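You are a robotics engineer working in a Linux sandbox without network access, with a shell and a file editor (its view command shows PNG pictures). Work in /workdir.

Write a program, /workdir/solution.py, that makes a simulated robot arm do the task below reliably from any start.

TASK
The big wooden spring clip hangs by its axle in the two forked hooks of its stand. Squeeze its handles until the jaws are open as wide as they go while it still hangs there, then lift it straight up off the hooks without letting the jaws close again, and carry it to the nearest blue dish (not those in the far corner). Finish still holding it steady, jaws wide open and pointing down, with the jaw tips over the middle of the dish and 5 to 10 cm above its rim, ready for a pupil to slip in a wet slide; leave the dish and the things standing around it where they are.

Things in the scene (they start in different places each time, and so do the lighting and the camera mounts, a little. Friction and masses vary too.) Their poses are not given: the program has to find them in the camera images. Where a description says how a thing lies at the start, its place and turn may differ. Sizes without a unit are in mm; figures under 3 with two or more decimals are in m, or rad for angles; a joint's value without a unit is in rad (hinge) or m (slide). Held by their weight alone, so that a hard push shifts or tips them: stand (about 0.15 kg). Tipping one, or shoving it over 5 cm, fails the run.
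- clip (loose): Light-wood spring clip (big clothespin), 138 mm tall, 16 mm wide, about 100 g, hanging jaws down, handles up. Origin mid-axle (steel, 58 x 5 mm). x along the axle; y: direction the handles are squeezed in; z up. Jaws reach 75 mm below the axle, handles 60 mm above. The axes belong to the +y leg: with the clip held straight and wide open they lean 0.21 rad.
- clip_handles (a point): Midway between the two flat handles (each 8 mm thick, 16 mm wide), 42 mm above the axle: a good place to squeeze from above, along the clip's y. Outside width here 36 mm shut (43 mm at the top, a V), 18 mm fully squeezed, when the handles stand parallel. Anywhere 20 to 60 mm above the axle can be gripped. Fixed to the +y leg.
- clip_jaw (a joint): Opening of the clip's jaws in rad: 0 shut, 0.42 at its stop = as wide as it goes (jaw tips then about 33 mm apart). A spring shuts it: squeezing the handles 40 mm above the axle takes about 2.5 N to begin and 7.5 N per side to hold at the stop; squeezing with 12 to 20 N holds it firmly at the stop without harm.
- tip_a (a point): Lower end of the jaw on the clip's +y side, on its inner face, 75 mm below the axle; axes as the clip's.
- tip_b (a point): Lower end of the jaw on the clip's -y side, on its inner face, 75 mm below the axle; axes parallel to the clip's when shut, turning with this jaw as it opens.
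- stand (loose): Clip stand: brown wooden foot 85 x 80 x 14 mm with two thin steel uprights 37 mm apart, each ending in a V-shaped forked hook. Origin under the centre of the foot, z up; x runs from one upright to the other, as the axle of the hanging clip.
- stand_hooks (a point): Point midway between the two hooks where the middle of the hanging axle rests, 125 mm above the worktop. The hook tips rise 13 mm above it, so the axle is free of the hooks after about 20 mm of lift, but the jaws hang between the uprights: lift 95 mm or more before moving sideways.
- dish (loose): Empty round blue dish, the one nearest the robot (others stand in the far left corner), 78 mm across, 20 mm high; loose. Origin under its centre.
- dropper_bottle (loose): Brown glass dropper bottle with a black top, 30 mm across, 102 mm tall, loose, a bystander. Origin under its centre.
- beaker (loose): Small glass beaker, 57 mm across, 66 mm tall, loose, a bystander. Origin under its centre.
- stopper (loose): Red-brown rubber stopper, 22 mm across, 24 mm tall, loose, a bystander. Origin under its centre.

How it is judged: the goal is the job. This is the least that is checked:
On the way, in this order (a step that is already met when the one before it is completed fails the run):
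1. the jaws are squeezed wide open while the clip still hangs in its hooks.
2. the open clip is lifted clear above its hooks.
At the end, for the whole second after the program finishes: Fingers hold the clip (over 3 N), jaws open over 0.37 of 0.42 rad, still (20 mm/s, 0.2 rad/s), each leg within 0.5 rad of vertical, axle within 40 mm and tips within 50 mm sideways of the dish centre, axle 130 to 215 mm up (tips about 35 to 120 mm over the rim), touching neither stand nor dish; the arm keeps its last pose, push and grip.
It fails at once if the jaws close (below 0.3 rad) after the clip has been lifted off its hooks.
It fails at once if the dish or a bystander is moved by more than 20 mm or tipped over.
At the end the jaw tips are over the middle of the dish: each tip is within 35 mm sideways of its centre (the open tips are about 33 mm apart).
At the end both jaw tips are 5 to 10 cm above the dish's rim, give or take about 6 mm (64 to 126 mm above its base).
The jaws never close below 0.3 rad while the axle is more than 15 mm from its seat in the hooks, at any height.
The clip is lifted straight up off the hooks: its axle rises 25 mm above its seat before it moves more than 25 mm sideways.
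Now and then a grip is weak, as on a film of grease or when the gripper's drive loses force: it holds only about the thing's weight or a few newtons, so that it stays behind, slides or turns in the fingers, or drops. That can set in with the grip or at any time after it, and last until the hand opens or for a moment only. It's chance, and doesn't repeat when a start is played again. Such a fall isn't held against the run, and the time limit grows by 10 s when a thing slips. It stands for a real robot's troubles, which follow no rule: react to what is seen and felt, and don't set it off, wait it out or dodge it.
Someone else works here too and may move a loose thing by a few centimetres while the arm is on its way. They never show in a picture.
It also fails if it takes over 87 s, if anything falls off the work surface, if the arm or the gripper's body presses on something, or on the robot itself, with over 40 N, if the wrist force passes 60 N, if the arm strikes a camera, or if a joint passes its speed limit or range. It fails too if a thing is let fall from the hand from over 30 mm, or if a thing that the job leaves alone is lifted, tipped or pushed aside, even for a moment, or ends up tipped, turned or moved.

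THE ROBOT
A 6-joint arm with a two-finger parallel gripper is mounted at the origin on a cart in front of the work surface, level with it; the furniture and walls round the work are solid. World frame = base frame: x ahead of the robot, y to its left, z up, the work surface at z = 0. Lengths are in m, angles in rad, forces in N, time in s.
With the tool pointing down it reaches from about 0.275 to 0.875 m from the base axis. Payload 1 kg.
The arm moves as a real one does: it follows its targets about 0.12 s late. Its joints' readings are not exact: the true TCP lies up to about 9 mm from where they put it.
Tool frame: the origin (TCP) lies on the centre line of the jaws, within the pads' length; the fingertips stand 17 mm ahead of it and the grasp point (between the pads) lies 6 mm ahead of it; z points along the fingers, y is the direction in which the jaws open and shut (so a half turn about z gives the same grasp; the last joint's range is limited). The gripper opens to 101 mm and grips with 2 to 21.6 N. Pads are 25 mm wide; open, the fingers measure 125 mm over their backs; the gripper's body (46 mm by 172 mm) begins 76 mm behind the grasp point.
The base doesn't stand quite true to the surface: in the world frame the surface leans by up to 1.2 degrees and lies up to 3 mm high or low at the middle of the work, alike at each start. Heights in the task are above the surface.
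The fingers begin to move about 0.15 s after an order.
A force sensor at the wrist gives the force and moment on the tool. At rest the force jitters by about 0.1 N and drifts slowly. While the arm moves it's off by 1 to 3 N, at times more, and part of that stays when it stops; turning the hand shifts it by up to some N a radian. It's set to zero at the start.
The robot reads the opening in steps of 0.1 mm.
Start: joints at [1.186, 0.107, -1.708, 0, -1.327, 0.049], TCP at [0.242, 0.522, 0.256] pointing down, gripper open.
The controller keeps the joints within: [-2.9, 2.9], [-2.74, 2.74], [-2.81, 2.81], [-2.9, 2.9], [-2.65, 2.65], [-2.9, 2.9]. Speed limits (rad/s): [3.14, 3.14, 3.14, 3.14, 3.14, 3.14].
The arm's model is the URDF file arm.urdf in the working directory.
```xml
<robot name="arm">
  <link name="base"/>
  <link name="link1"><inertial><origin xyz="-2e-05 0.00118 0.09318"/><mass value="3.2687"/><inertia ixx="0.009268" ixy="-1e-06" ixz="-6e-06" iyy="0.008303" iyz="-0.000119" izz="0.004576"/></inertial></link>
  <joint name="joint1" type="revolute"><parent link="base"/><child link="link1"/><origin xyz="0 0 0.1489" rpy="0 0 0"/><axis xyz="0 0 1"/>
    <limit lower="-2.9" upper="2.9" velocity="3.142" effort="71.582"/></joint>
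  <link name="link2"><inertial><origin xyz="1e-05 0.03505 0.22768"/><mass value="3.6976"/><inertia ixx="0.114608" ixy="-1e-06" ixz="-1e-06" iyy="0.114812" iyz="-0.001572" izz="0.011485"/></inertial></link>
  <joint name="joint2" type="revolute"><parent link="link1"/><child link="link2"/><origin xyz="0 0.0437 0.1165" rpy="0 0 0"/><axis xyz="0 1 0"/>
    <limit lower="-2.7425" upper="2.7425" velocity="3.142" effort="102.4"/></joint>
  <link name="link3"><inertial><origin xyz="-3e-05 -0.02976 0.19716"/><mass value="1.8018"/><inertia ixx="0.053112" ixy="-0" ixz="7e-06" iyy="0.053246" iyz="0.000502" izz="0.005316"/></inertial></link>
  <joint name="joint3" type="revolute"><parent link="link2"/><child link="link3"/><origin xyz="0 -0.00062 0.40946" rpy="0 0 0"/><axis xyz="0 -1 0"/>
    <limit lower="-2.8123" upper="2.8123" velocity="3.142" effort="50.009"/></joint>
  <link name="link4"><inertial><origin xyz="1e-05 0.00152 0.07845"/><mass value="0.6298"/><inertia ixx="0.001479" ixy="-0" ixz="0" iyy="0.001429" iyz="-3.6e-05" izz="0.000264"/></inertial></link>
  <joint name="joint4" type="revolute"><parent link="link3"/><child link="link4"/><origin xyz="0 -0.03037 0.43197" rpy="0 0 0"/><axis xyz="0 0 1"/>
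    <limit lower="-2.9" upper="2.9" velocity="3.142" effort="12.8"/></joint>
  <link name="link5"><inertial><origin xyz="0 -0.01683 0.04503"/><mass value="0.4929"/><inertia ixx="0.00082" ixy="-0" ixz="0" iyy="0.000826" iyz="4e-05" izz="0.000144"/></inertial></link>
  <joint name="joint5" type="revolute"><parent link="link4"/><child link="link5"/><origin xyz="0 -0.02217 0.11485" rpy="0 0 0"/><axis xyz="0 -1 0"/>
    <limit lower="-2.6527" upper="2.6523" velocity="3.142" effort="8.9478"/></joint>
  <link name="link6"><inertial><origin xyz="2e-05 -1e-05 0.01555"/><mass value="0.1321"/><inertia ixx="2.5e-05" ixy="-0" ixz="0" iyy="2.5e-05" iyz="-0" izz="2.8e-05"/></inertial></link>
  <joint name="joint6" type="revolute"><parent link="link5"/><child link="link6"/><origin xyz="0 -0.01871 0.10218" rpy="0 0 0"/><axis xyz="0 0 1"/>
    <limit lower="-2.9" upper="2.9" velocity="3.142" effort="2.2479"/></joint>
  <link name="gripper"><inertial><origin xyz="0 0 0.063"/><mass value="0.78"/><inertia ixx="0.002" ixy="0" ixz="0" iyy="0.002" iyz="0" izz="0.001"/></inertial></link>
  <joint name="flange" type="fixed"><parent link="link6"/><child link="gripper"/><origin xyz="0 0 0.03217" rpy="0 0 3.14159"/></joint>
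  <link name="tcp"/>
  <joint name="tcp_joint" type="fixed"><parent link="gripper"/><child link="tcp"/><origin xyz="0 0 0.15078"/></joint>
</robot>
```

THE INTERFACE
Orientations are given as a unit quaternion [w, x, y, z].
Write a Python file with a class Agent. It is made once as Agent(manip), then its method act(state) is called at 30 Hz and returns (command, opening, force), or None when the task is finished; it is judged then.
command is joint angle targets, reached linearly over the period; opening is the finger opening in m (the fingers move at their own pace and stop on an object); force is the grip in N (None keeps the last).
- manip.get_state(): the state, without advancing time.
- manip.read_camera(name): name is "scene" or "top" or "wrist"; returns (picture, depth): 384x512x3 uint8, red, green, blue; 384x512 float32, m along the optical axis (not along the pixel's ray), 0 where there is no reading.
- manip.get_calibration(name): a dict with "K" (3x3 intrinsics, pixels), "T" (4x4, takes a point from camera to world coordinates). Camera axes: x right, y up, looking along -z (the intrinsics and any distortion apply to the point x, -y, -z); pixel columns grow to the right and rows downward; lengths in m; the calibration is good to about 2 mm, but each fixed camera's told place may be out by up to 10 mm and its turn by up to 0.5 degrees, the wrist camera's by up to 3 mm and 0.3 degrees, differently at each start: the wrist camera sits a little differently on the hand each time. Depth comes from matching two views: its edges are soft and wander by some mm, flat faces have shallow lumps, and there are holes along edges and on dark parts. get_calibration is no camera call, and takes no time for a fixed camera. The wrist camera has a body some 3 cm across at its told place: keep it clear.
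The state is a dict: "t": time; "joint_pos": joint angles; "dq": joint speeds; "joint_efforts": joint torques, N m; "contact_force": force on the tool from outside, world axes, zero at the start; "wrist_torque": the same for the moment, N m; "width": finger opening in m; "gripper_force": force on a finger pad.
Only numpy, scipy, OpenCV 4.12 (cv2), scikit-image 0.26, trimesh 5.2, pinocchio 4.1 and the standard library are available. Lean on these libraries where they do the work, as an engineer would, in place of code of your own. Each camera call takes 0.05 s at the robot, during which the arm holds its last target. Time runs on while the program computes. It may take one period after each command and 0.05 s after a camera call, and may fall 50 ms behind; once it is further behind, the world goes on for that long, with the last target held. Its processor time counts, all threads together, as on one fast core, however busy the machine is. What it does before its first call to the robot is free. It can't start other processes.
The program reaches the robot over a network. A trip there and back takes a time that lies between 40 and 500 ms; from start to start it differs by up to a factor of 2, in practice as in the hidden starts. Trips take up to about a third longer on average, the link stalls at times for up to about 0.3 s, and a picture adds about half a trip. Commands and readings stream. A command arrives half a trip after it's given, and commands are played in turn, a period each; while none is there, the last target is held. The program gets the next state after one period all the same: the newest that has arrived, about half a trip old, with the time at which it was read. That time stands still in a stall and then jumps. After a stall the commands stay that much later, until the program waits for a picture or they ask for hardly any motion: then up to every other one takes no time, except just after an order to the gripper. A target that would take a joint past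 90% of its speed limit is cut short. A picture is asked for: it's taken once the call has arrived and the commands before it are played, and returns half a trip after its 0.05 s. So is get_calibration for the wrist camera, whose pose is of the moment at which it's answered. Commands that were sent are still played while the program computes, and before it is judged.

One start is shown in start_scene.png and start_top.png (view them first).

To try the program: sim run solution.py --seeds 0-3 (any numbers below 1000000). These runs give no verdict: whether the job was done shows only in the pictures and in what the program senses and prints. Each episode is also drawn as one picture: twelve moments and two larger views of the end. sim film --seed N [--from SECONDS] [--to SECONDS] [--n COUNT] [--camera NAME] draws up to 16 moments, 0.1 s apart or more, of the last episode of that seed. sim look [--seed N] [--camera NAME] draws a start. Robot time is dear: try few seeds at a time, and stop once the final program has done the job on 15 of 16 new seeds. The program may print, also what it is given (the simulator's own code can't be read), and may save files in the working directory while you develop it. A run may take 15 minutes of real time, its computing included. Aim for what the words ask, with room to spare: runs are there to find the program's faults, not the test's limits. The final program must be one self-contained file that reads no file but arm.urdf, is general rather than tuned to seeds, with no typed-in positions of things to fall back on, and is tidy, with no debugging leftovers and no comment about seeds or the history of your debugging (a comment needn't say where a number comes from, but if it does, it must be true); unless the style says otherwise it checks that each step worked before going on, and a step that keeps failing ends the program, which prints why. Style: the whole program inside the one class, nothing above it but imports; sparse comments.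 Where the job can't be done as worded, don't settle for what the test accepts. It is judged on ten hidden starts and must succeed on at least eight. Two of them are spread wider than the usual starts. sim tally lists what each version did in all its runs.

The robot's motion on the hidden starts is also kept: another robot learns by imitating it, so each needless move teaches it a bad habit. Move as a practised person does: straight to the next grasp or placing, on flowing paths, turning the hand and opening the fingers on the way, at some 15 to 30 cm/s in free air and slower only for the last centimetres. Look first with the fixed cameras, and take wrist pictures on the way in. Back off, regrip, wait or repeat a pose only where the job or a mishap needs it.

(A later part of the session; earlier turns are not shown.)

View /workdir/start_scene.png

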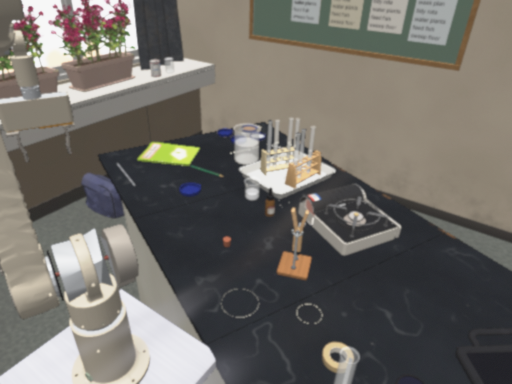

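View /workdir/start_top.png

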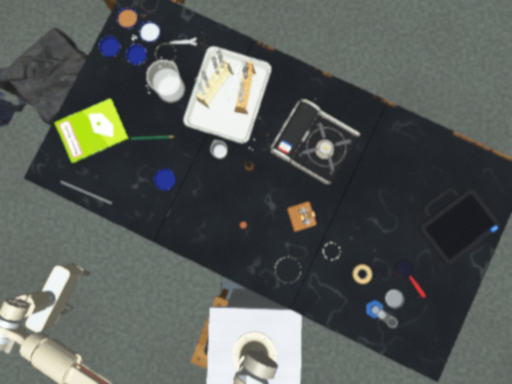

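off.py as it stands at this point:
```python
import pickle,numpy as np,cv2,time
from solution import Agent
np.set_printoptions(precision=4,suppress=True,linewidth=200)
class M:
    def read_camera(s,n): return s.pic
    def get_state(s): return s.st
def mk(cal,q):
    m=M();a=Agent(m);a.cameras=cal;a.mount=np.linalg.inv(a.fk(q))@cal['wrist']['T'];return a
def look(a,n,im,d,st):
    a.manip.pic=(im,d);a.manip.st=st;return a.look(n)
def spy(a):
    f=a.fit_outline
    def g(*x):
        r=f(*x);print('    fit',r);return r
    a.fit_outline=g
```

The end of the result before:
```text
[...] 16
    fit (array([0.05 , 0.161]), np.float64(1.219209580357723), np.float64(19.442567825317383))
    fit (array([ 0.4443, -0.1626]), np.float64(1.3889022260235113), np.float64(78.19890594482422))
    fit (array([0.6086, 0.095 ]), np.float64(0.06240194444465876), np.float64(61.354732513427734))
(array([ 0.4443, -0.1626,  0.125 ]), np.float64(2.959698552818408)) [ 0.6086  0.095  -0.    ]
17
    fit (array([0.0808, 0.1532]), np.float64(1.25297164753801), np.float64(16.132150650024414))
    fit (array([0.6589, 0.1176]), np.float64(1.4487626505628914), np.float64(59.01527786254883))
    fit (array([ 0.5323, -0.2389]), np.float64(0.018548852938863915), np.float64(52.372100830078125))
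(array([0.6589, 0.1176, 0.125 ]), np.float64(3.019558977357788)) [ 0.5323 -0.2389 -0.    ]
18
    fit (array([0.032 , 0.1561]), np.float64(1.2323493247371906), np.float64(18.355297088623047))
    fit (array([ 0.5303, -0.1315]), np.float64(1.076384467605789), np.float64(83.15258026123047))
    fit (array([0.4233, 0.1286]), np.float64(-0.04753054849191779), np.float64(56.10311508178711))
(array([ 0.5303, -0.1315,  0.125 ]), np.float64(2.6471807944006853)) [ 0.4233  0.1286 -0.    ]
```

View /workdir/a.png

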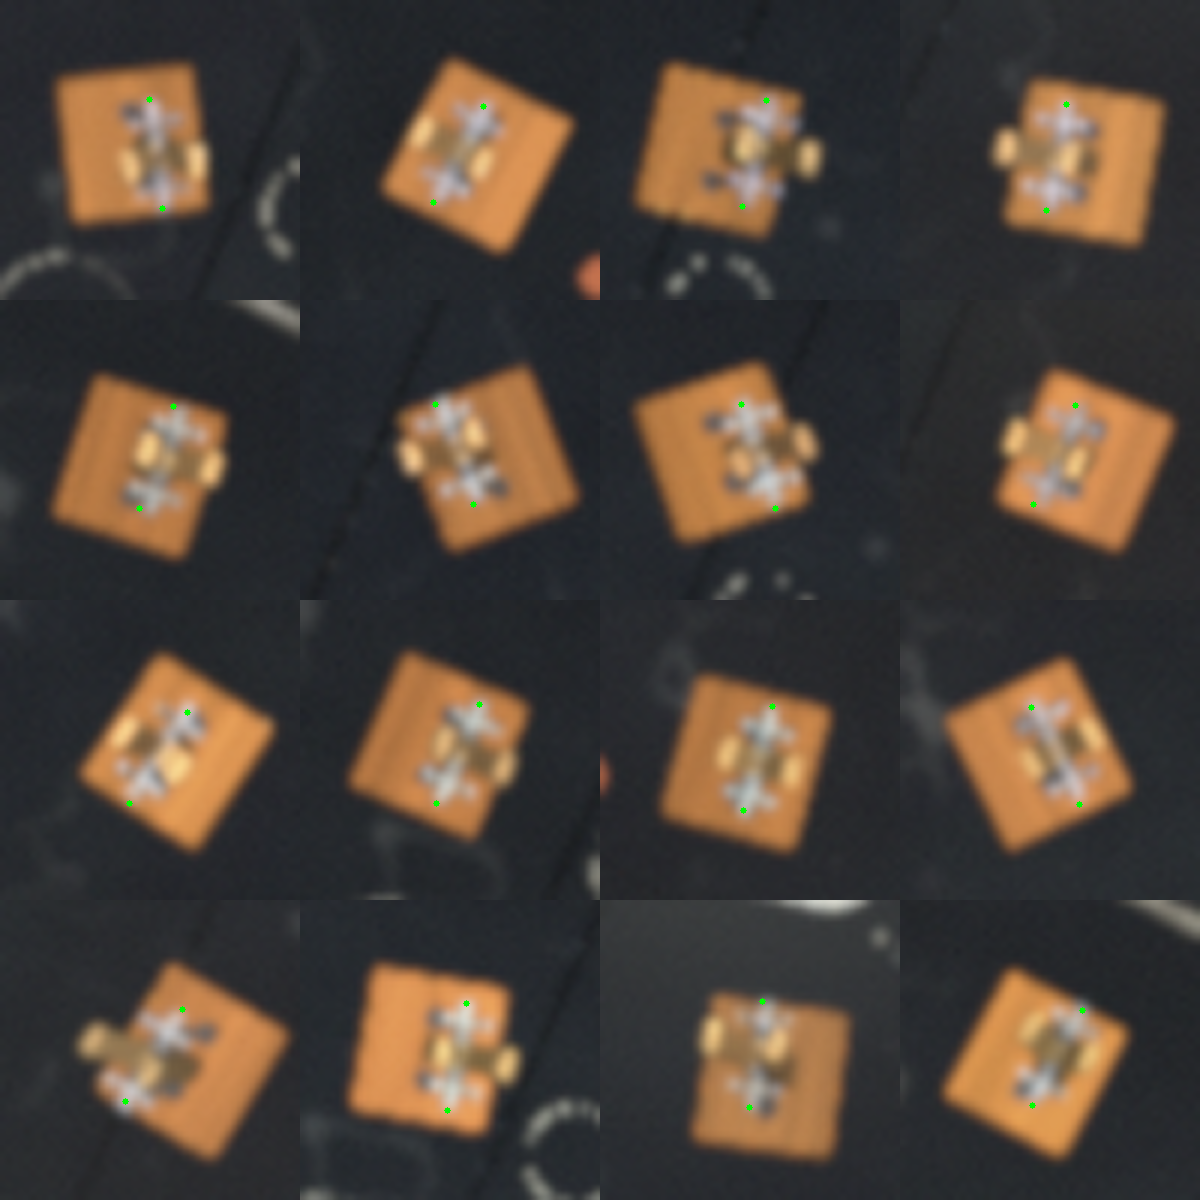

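```bash
cd /workdir; cat solution.py dbg_tail.py > dbg.py; sim run dbg.py --seeds 2-3
cat > sh.py <<'E'
import sys,pickle,numpy as np,cv2
rows=[]
for k in sys.argv[1:]:
    log,pics,cal=pickle.load(open(f'd/e{k}.pkl','rb'))
    r=[cv2.resize(p[1][70:320,165:335,::-1],None,fx=2,fy=2,interpolation=cv2.INTER_CUBIC) for p in pics if p[0]=='wrist']
    while len(r)%6: r.append(r[0]*0)
    rows+=[np.hstack(r[i:i+6]) for i in range(0,len(r),6)]
cv2.imwrite('a.png',np.vstack(rows))
E
python sh.py 0 1
cat > lg.py <<'E'
from off import *
import sys
log,pics,cal=pickle.load(open(f'd/e{sys.argv[1]}.pkl','rb'));a=Agent(None)
for st,q,w in log[::int(sys.argv[4])]:
    if float(sys.argv[2])<st['t']<float(sys.argv[3]): print('%.2f'%st['t'],a.fk(q)[:3,3],a.fk(st['joint_pos'])[:3,3],w,round(st['width'],4),round(st['gripper_force'],1),st['contact_force'].round(1),st['wrist_torque'].round(2))
E
python lg.py 0 3.5 13 3
```

View /workdir/a.png

```text
seed 2: ran (15.01 s, 0.05 s of it while the program computed)
  peaks (forces smoothed over 0.04 s; joint_speed as a share of its limit): {'wrist_N': 5.29, 'joint_speed': 0.17}
  printed:
    0.78 find_stand (array([0.587 , 0.1999, 0.1347]), np.float64(2.6549347872593287)) w=0.1007
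    0.78 find_dish [ 0.5484 -0.0613  0.0051] w=0.1007
    3.71 find_clip (array([0.587 , 0.1932, 0.1304]), np.float64(-0.505209725229447)) w=0.1000
    5.46 find_clip (array([0.5856, 0.1929, 0.1289]), np.float64(-0.5014263934044578)) w=0.1000
    11.80 find_dish [ 0.5461 -0.0678  0.0002] w=0.0167
    13.52 find_dish [ 0.545  -0.0673  0.0003] w=0.0167
    saved e1 trim [ 0.003  -0.0003  0.    ]
seed 3: ran (15.37 s, 0.05 s of it while the program computed)
  peaks (forces smoothed over 0.04 s; joint_speed as a share of its limit): {'wrist_N': 6.72, 'joint_speed': 0.26}
  printed:
    0.69 find_stand (array([ 0.3996, -0.1619,  0.1214]), np.float64(0.10388193778796767)) w=0.1007
    0.69 find_dish [ 0.5253  0.1912 -0.0009] w=0.1007
    4.37 find_clip (array([ 0.4045, -0.1575,  0.1291]), np.float64(0.09015726723127868)) w=0.1000
    5.97 find_clip (array([ 0.4055, -0.1571,  0.1288]), np.float64(0.08674361568749323)) w=0.1000
    12.38 find_dish [0.5325 0.1996 0.0107] w=0.0165
    13.88 find_dish [0.5318 0.1998 0.0097] w=0.0165
    saved e0 trim [ 0.0005 -0.0001  0.    ]
seed 2 drawn, picture: /workdir/pics/film_4_2.png
seed 3 drawn, picture: /workdir/pics/film_4_3.png
2 run
3.52 [ 0.3991 -0.1599  0.2404] [ 0.3707 -0.0473  0.243 ] 0.1 0.1 0.0 [-0.3 -0.1 -0.5] [-0.02  0.03 -0.01]
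3.63 [ 0.3996 -0.1619  0.2404] [ 0.3777 -0.0769  0.2427] 0.1 0.1 0.0 [ 0.6 -0.8 -0.5] [-0.03  0.01 -0.  ]
3.73 [ 0.3996 -0.1619  0.2404] [ 0.3836 -0.1019  0.2424] 0.1 0.1 0.0 [ 0.4 -0.4  0.3] [-0.03  0.02 -0.01]
3.81 [ 0.3996 -0.1619  0.2404] [ 0.3885 -0.1231  0.242 ] 0.1 0.1 0.0 [ 1.  -0.4 -0.2] [-0.06  0.01 -0.  ]
4.45 [ 0.4002 -0.1614  0.2392] [ 0.3994 -0.1615  0.2405] 0.1 0.1 0.0 [-0.2 -0.8 -0.2] [-0.04  0.03 -0.  ]
4.56 [ 0.4017 -0.1601  0.2337] [ 0.3996 -0.1616  0.2404] 0.1 0.1 0.0 [-0.3 -0.6 -0.3] [-0.03  0.01 -0.  ]
4.67 [ 0.403  -0.1589  0.2236] [ 0.3996 -0.1616  0.2404] 0.1 0.1 0.0 [-0.4 -0.7 -0.1] [-0.02  0.01 -0.  ]
4.76 [ 0.4038 -0.1582  0.2113] [ 0.3996 -0.1617  0.2404] 0.1 0.1 0.0 [-0.2 -0.5 -0.3] [-0.02  0.02  0.01]
4.87 [ 0.4043 -0.1578  0.1989] [ 0.3998 -0.1617  0.2403] 0.1 0.1 0.0 [-0.4 -0.4 -0.1] [-0.03  0.03  0.01]
4.97 [ 0.4045 -0.1576  0.1869] [ 0.401  -0.1617  0.2393] 0.1 0.1 0.0 [-0.4 -0.7 -0.2] [-0.02  0.03 -0.01]
5.08 [ 0.4045 -0.1575  0.1779] [ 0.4033 -0.1608  0.2341] 0.1 0.1 0.0 [ 0.9 -1.4  0.5] [-0.04  0.01 -0.01]
5.17 [ 0.4045 -0.1575  0.1738] [ 0.4037 -0.1593  0.2225] 0.1 0.1 0.0 [ 0.1 -1.3 -0.1] [-0.04  0.02 -0.  ]
5.25 [ 0.4045 -0.1575  0.1731] [ 0.4037 -0.1584  0.2126] 0.1 0.1 0.0 [ 0.2 -1.6 -0.1] [-0.03  0.01 -0.01]
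5.37 [ 0.4045 -0.1575  0.1731] [ 0.4042 -0.1579  0.1981] 0.1 0.1 0.0 [ 0.7 -0.7  0.1] [-0.03  0.02 -0.01]
5.97 [ 0.4045 -0.1575  0.1731] [ 0.4048 -0.1576  0.1734] 0.0 0.1 0.0 [ 0.1 -0.5 -0.3] [-0.03  0.02 -0.  ]
6.03 [ 0.4045 -0.1575  0.1731] [ 0.4049 -0.1577  0.1735] 0.0 0.1 0.0 [ 0.1 -0.7 -0.2] [-0.03  0.01  0.  ]
6.18 [ 0.4045 -0.1575  0.1731] [ 0.4047 -0.1576  0.1733] 0.0 0.1 0.0 [ 0.1 -0.7 -0.2] [-0.04  0.02 -0.01]
6.31 [ 0.4045 -0.1575  0.1731] [ 0.4046 -0.1576  0.1733] 0.0 0.1 0.0 [ 0.  -0.6 -0.1] [-0.04  0.01 -0.01]
6.41 [ 0.4045 -0.1575  0.1731] [ 0.4046 -0.1576  0.1732] 0.0 0.1 0.0 [ 0.2 -0.5 -0.3] [-0.03  0.02  0.  ]
6.51 [ 0.4045 -0.1575  0.1731] [ 0.4046 -0.1576  0.1732] 0.0 0.0961 0.0 [ 0.1 -0.6 -0.1] [-0.03  0.01  0.  ]
6.57 [ 0.4045 -0.1575  0.1731] [ 0.4046 -0.1576  0.1732] 0.0 0.089 0.0 [ 0.1 -0.5 -0.1] [-0.03  0.02 -0.  ]
6.65 [ 0.4045 -0.1575  0.1731] [ 0.4046 -0.1576  0.1732] 0.0 0.0776 0.0 [ 0.1 -0.6 -0.2] [-0.04  0.01  0.01]
6.78 [ 0.4045 -0.1575  0.1731] [ 0.4046 -0.1576  0.1732] 0.0 0.0586 0.0 [ 0.1 -0.7 -0.1] [-0.03  0.03  0.  ]
6.90 [ 0.4045 -0.1575  0.1731] [ 0.4046 -0.1575  0.1731] 0.0 0.0419 0.0 [ 0.2 -0.7 -0.5] [-0.03  0.   -0.  ]
6.99 [ 0.4045 -0.1575  0.1731] [ 0.405  -0.1576  0.1747] 0.0 0.0289 4.1 [-0.5 -0.1  3.9] [ 0.14  0.17 -0.02]
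7.09 [ 0.4045 -0.1575  0.1731] [ 0.4054 -0.1577  0.1758] 0.0 0.0166 19.0 [-1.   0.2  6.6] [ 0.26  0.33 -0.02]
7.22 [ 0.4045 -0.1575  0.1731] [ 0.4056 -0.1576  0.1758] 0.0 0.0166 19.0 [-1.   0.1  5.9] [ 0.24  0.24 -0.01]
7.32 [ 0.4045 -0.1575  0.1731] [ 0.4056 -0.1576  0.1758] 0.0 0.0166 19.0 [-1.1  0.4  6. ] [ 0.25  0.24 -0.  ]
7.41 [ 0.4045 -0.1575  0.1731] [ 0.4056 -0.1576  0.1758] 0.0 0.0166 19.0 [-1.   0.4  6. ] [ 0.26  0.25 -0.01]
7.49 [ 0.4045 -0.1575  0.1731] [ 0.4056 -0.1576  0.1758] 0.0 0.0166 19.0 [-1.1  0.2  6.1] [ 0.24  0.24 -0.01]
7.59 [ 0.4045 -0.1575  0.1731] [ 0.4056 -0.1576  0.1758] 0.0 0.0166 19.0 [-1.2  0.2  6.1] [0.25 0.25 0.  ]
8.23 [ 0.4045 -0.1575  0.1738] [ 0.4056 -0.1576  0.1758] 0.0 0.0166 19.0 [-1.   0.3  6.1] [ 0.24  0.25 -0.  ]
8.35 [ 0.4045 -0.1575  0.1785] [ 0.4056 -0.1576  0.1758] 0.0 0.0166 19.0 [-1.   0.3  6. ] [ 0.24  0.26 -0.01]
8.43 [ 0.4045 -0.1575  0.1887] [ 0.4056 -0.1576  0.1758] 0.0 0.0166 19.0 [-1.   0.3  6.1] [ 0.23  0.24 -0.01]
8.55 [ 0.4045 -0.1575  0.2029] [ 0.4056 -0.1576  0.1758] 0.0 0.0166 19.0 [-1.1  0.1  6. ] [ 0.25  0.24 -0.01]
8.64 [ 0.4045 -0.1575  0.2181] [ 0.4056 -0.1576  0.1758] 0.0 0.0166 19.0 [-1.2  0.3  6.1] [ 0.25  0.25 -0.02]
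8.75 [ 0.4045 -0.1575  0.2332] [ 0.4055 -0.1576  0.1759] 0.0 0.0166 19.0 [ 0.  -0.3  2.4] [ 0.1  -0.01 -0.01]
8.82 [ 0.4045 -0.1575  0.2483] [ 0.4041 -0.1574  0.1766] 0.0 0.0165 19.0 [ 0.3 -1.4 -2. ] [-0.16 -0.1  -0.01]
8.88 [ 0.4045 -0.1575  0.2631] [ 0.4012 -0.1564  0.1791] 0.0 0.0165 19.0 [-0.9 -1.3 -2.8] [-0.02  0.1  -0.01]
9.06 [ 0.4045 -0.1575  0.275 ] [ 0.4041 -0.157   0.2039] 0.0 0.0165 19.0 [ 0.6  0.2 -1.7] [ 0.   -0.02 -0.  ]
9.14 [ 0.4045 -0.1575  0.2814] [ 0.4045 -0.1575  0.2171] 0.0 0.0165 19.0 [ 0.4 -1.3 -1.6] [-0.06  0.02  0.01]
9.20 [ 0.4045 -0.1575  0.2831] [ 0.4046 -0.1572  0.2259] 0.0 0.0165 19.0 [ 0.2 -0.5 -1.4] [ 0.    0.   -0.01]
9.32 [ 0.4045 -0.1575  0.2831] [ 0.4045 -0.1573  0.2449] 0.0 0.0165 19.0 [-0.5 -1.6 -1.6] [-0.03  0.   -0.01]
9.46 [ 0.4046 -0.1575  0.2831] [ 0.4047 -0.1574  0.2646] 0.0 0.0165 19.0 [-0.2 -1.1 -1. ] [-0.03  0.01 -0.01]
10.04 [ 0.4052 -0.1555  0.2831] [ 0.4044 -0.1573  0.2827] 0.0 0.0165 19.0 [ 0.  -0.6 -1.6] [-0.03  0.01  0.01]
10.15 [ 0.4081 -0.1474  0.2831] [ 0.4044 -0.1574  0.2828] 0.0 0.0165 19.0 [ 0.  -0.8 -1.6] [-0.04  0.02  0.  ]
10.25 [ 0.4137 -0.1311  0.2831] [ 0.4045 -0.1574  0.2829] 0.0 0.0165 19.0 [-0.1 -0.8 -1.7] [-0.03  0.01 -0.  ]
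10.34 [ 0.4218 -0.1078  0.2831] [ 0.4045 -0.1574  0.283 ] 0.0 0.0165 19.0 [-0.1 -0.8 -1.7] [-0.03  0.01 -0.01]
10.42 [ 0.431  -0.0812  0.2831] [ 0.4045 -0.1575  0.2831] 0.0 0.0165 19.0 [-0.2 -0.9 -1.5] [-0.03  0.01 -0.01]
10.54 [ 0.4402 -0.0545  0.2831] [ 0.405  -0.1562  0.2831] 0.0 0.0165 19.0 [-0.2 -1.3 -1.1] [-0.09  0.04 -0.  ]
10.66 [ 0.4495 -0.0277  0.2831] [ 0.4085 -0.1469  0.2834] 0.0 0.0165 19.0 [-0.7 -1.8 -1.9] [-0.1   0.03 -0.01]
10.75 [ 0.4588 -0.001   0.2831] [ 0.4136 -0.1319  0.2834] 0.0 0.0165 19.0 [ 0.2 -0.9 -2.3] [-0.1   0.03 -0.01]
10.83 [0.468  0.0258 0.2831] [ 0.4198 -0.1134  0.2836] 0.0 0.0165 19.0 [-1.  -0.5 -1.6] [-0.07  0.03 -0.01]
10.92 [0.4773 0.0525 0.2831] [ 0.4274 -0.092   0.2838] 0.0 0.0165 19.0 [-0.3 -1.7 -1.3] [-0.03  0.01 -0.01]
11.04 [0.4865 0.0792 0.2831] [ 0.4389 -0.0586  0.2838] 0.0 0.0165 19.0 [-0.5 -0.6 -1.1] [-0.03  0.   -0.01]
11.08 [0.4958 0.106  0.2831] [ 0.4428 -0.0475  0.2837] 0.0 0.0165 19.0 [-0.2 -0.1 -2.5] [-0.03  0.01 -0.  ]
11.23 [0.5051 0.1327 0.2831] [ 0.4567 -0.0073  0.2836] 0.0 0.0165 19.0 [-0.5 -0.4 -0.5] [-0.03  0.01 -0.01]
11.32 [0.5137 0.1576 0.2831] [0.4644 0.015  0.2835] 0.0 0.0165 19.0 [-1.  -0.7 -1.7] [-0.03  0.   -0.  ]
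11.42 [0.5202 0.1766 0.2831] [0.4732 0.0404 0.2832] 0.0 0.0165 19.0 [ 0.9 -0.1 -1.6] [ 0.06 -0.06 -0.01]
11.54 [0.524  0.1873 0.2831] [0.4839 0.0713 0.283 ] 0.0 0.0165 19.0 [-0.1  0.  -1.1] [ 0.04 -0.03 -0.01]
11.65 [0.5252 0.191  0.2831] [0.4936 0.0996 0.2828] 0.0 0.0165 19.0 [ 0.7 -1.9 -1.9] [-0.04  0.01 -0.01]
11.73 [0.5253 0.1912 0.2831] [0.5014 0.1221 0.2825] 0.0 0.0165 19.0 [ 0.4 -0.1 -2.1] [-0.01  0.01 -0.01]
11.84 [0.5253 0.1912 0.2831] [0.5111 0.15   0.2821] 0.0 0.0165 19.0 [ 0.4  0.3 -2.3] [ 0.03 -0.02 -0.01]
12.46 [0.5254 0.1913 0.2825] [0.5252 0.1906 0.2828] 0.0 0.0165 19.0 [-0.  -1.  -1.6] [-0.01 -0.   -0.  ]
12.55 [0.5259 0.1919 0.2783] [0.5252 0.1907 0.283 ] 0.0 0.0165 19.0 [-0.2 -0.9 -1.4] [-0.03  0.01 -0.01]
12.66 [0.527  0.1931 0.2694] [0.5253 0.1908 0.283 ] 0.0 0.0165 19.0 [ 0.  -0.8 -1.6] [-0.02  0.02 -0.01]
12.76 [0.5284 0.1948 0.2575] [0.5253 0.191  0.283 ] 0.0 0.0165 19.0 [-0.2 -0.7 -1.5] [-0.04  0.01 -0.  ]
12.84 [0.5299 0.1966 0.2452] [0.5253 0.191  0.2831] 0.0 0.0165 19.0 [-0.1 -0.6 -1.5] [-0.03  0.   -0.  ]
12.92 [0.5312 0.1982 0.2339] [0.5254 0.1911 0.2831] 0.0 0.0165 19.0 [ 0.2 -0.7 -1.5] [-0.02  0.02 -0.01]
```

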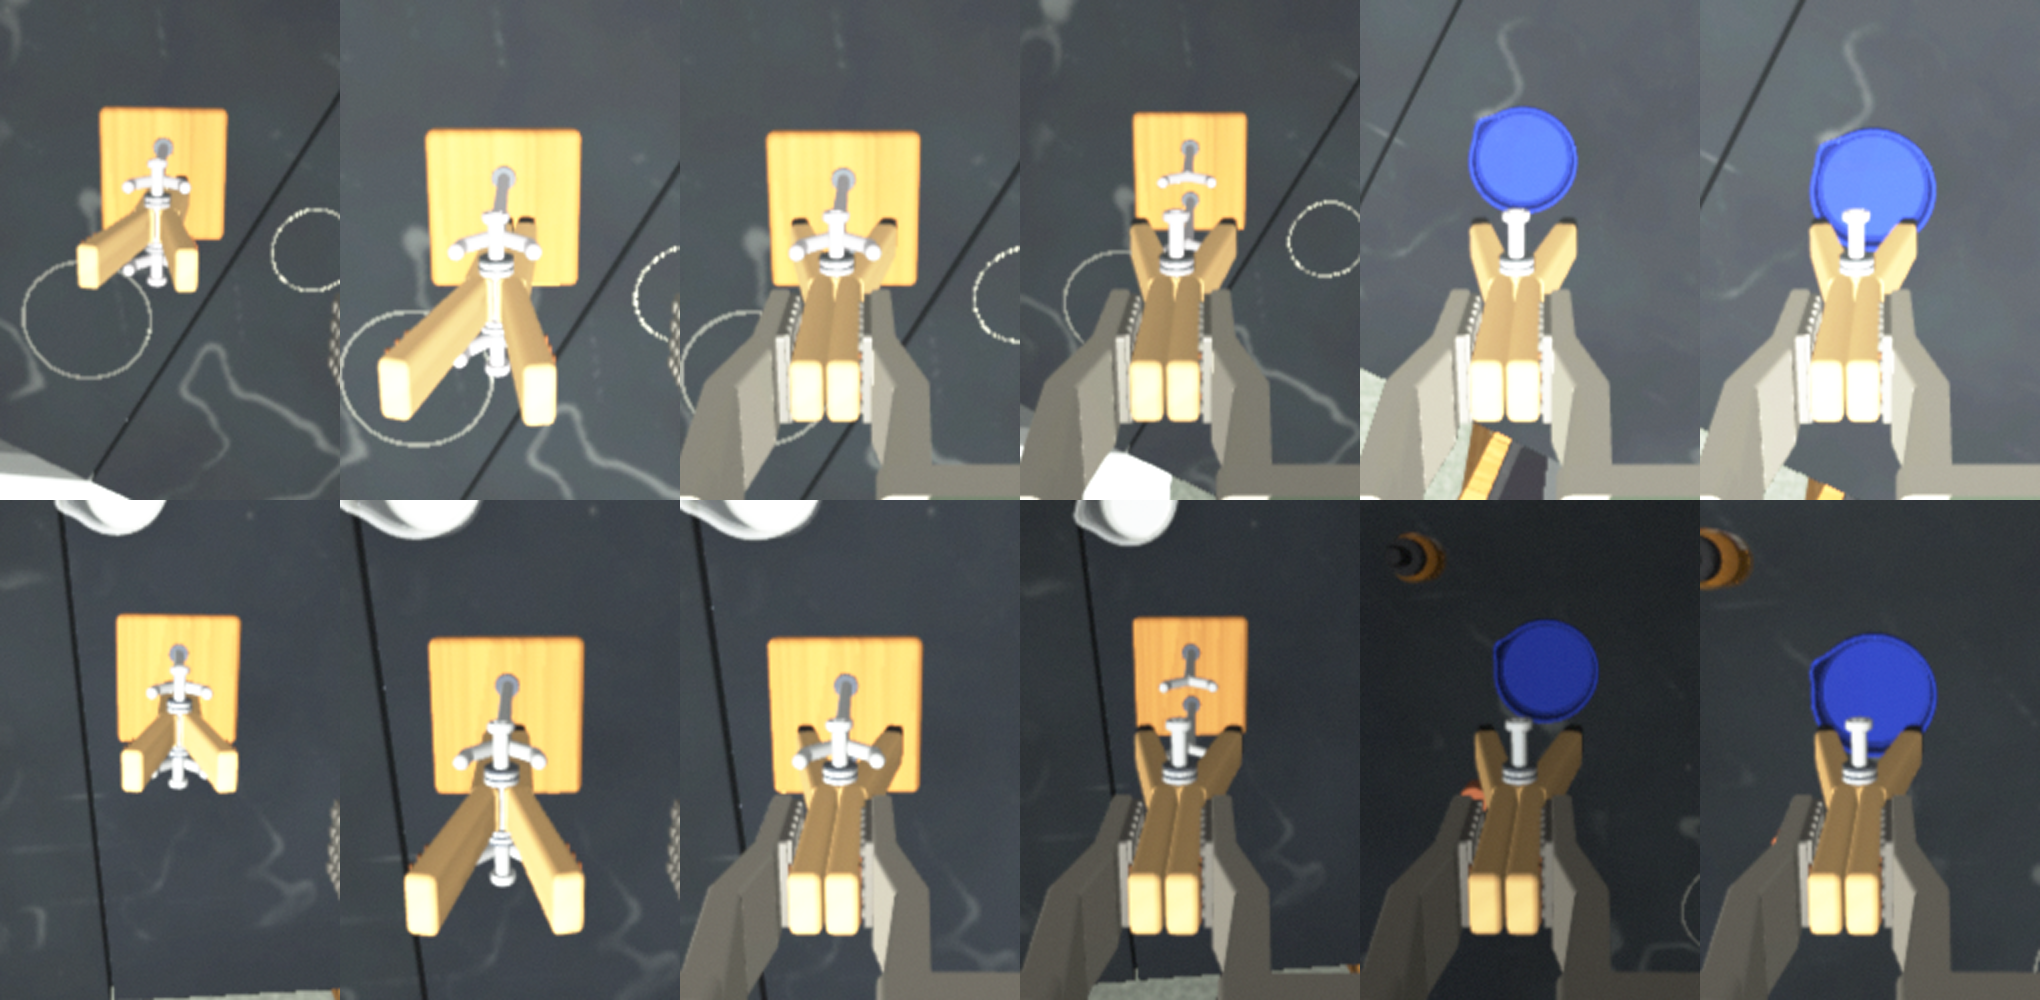

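```bash
cd /workdir; cat > t5.py <<'E'
from off import *
rows=[]
for k in (0,1):
    log,pics,cal=pickle.load(open(f'd/e{k}.pkl','rb'));a=mk(cal,log[0][0]['joint_pos']);look(a,*pics[1]);r=[]
    for pc in (pics[4],pics[6]):
        v=look(a,*pc);P=a.apply(a.mount,v.local)
        ok=(abs(P[...,0])<.05)&(abs(P[...,1])<.035)&(P[...,2]>-.04)&(P[...,2]<.16)&((v.warmth>35)|(v.hsv[...,2]>235));p=P[ok];col=pc[1][ok][:,::-1]//4*3
        for A,b,o in[(0,2,.04),(1,2,.04)]:
            I=np.full((800,400,3),255,'u1')
            for k in range(-8,20): 
                cv2.line(I,(200+k*40,0),(200+k*40,900),(220,220,220) if k else (0,0,255));cv2.line(I,(0,int(o*4000)+k*40),(600,int(o*4000)+k*40),(220,220,220) if k else (0,0,255))
            for x,cc in zip(p.tolist(),col.tolist()): cv2.circle(I,(int(200+x[A]*4000),int((o+x[b])*4000)),1,cc,-1)
            r.append(I)
    rows.append(np.hstack(r))
cv2.imwrite('a.png',np.vstack(rows))
E
python t5.py
```

View /workdir/a.png

View /workdir/pics/film_4_2.png

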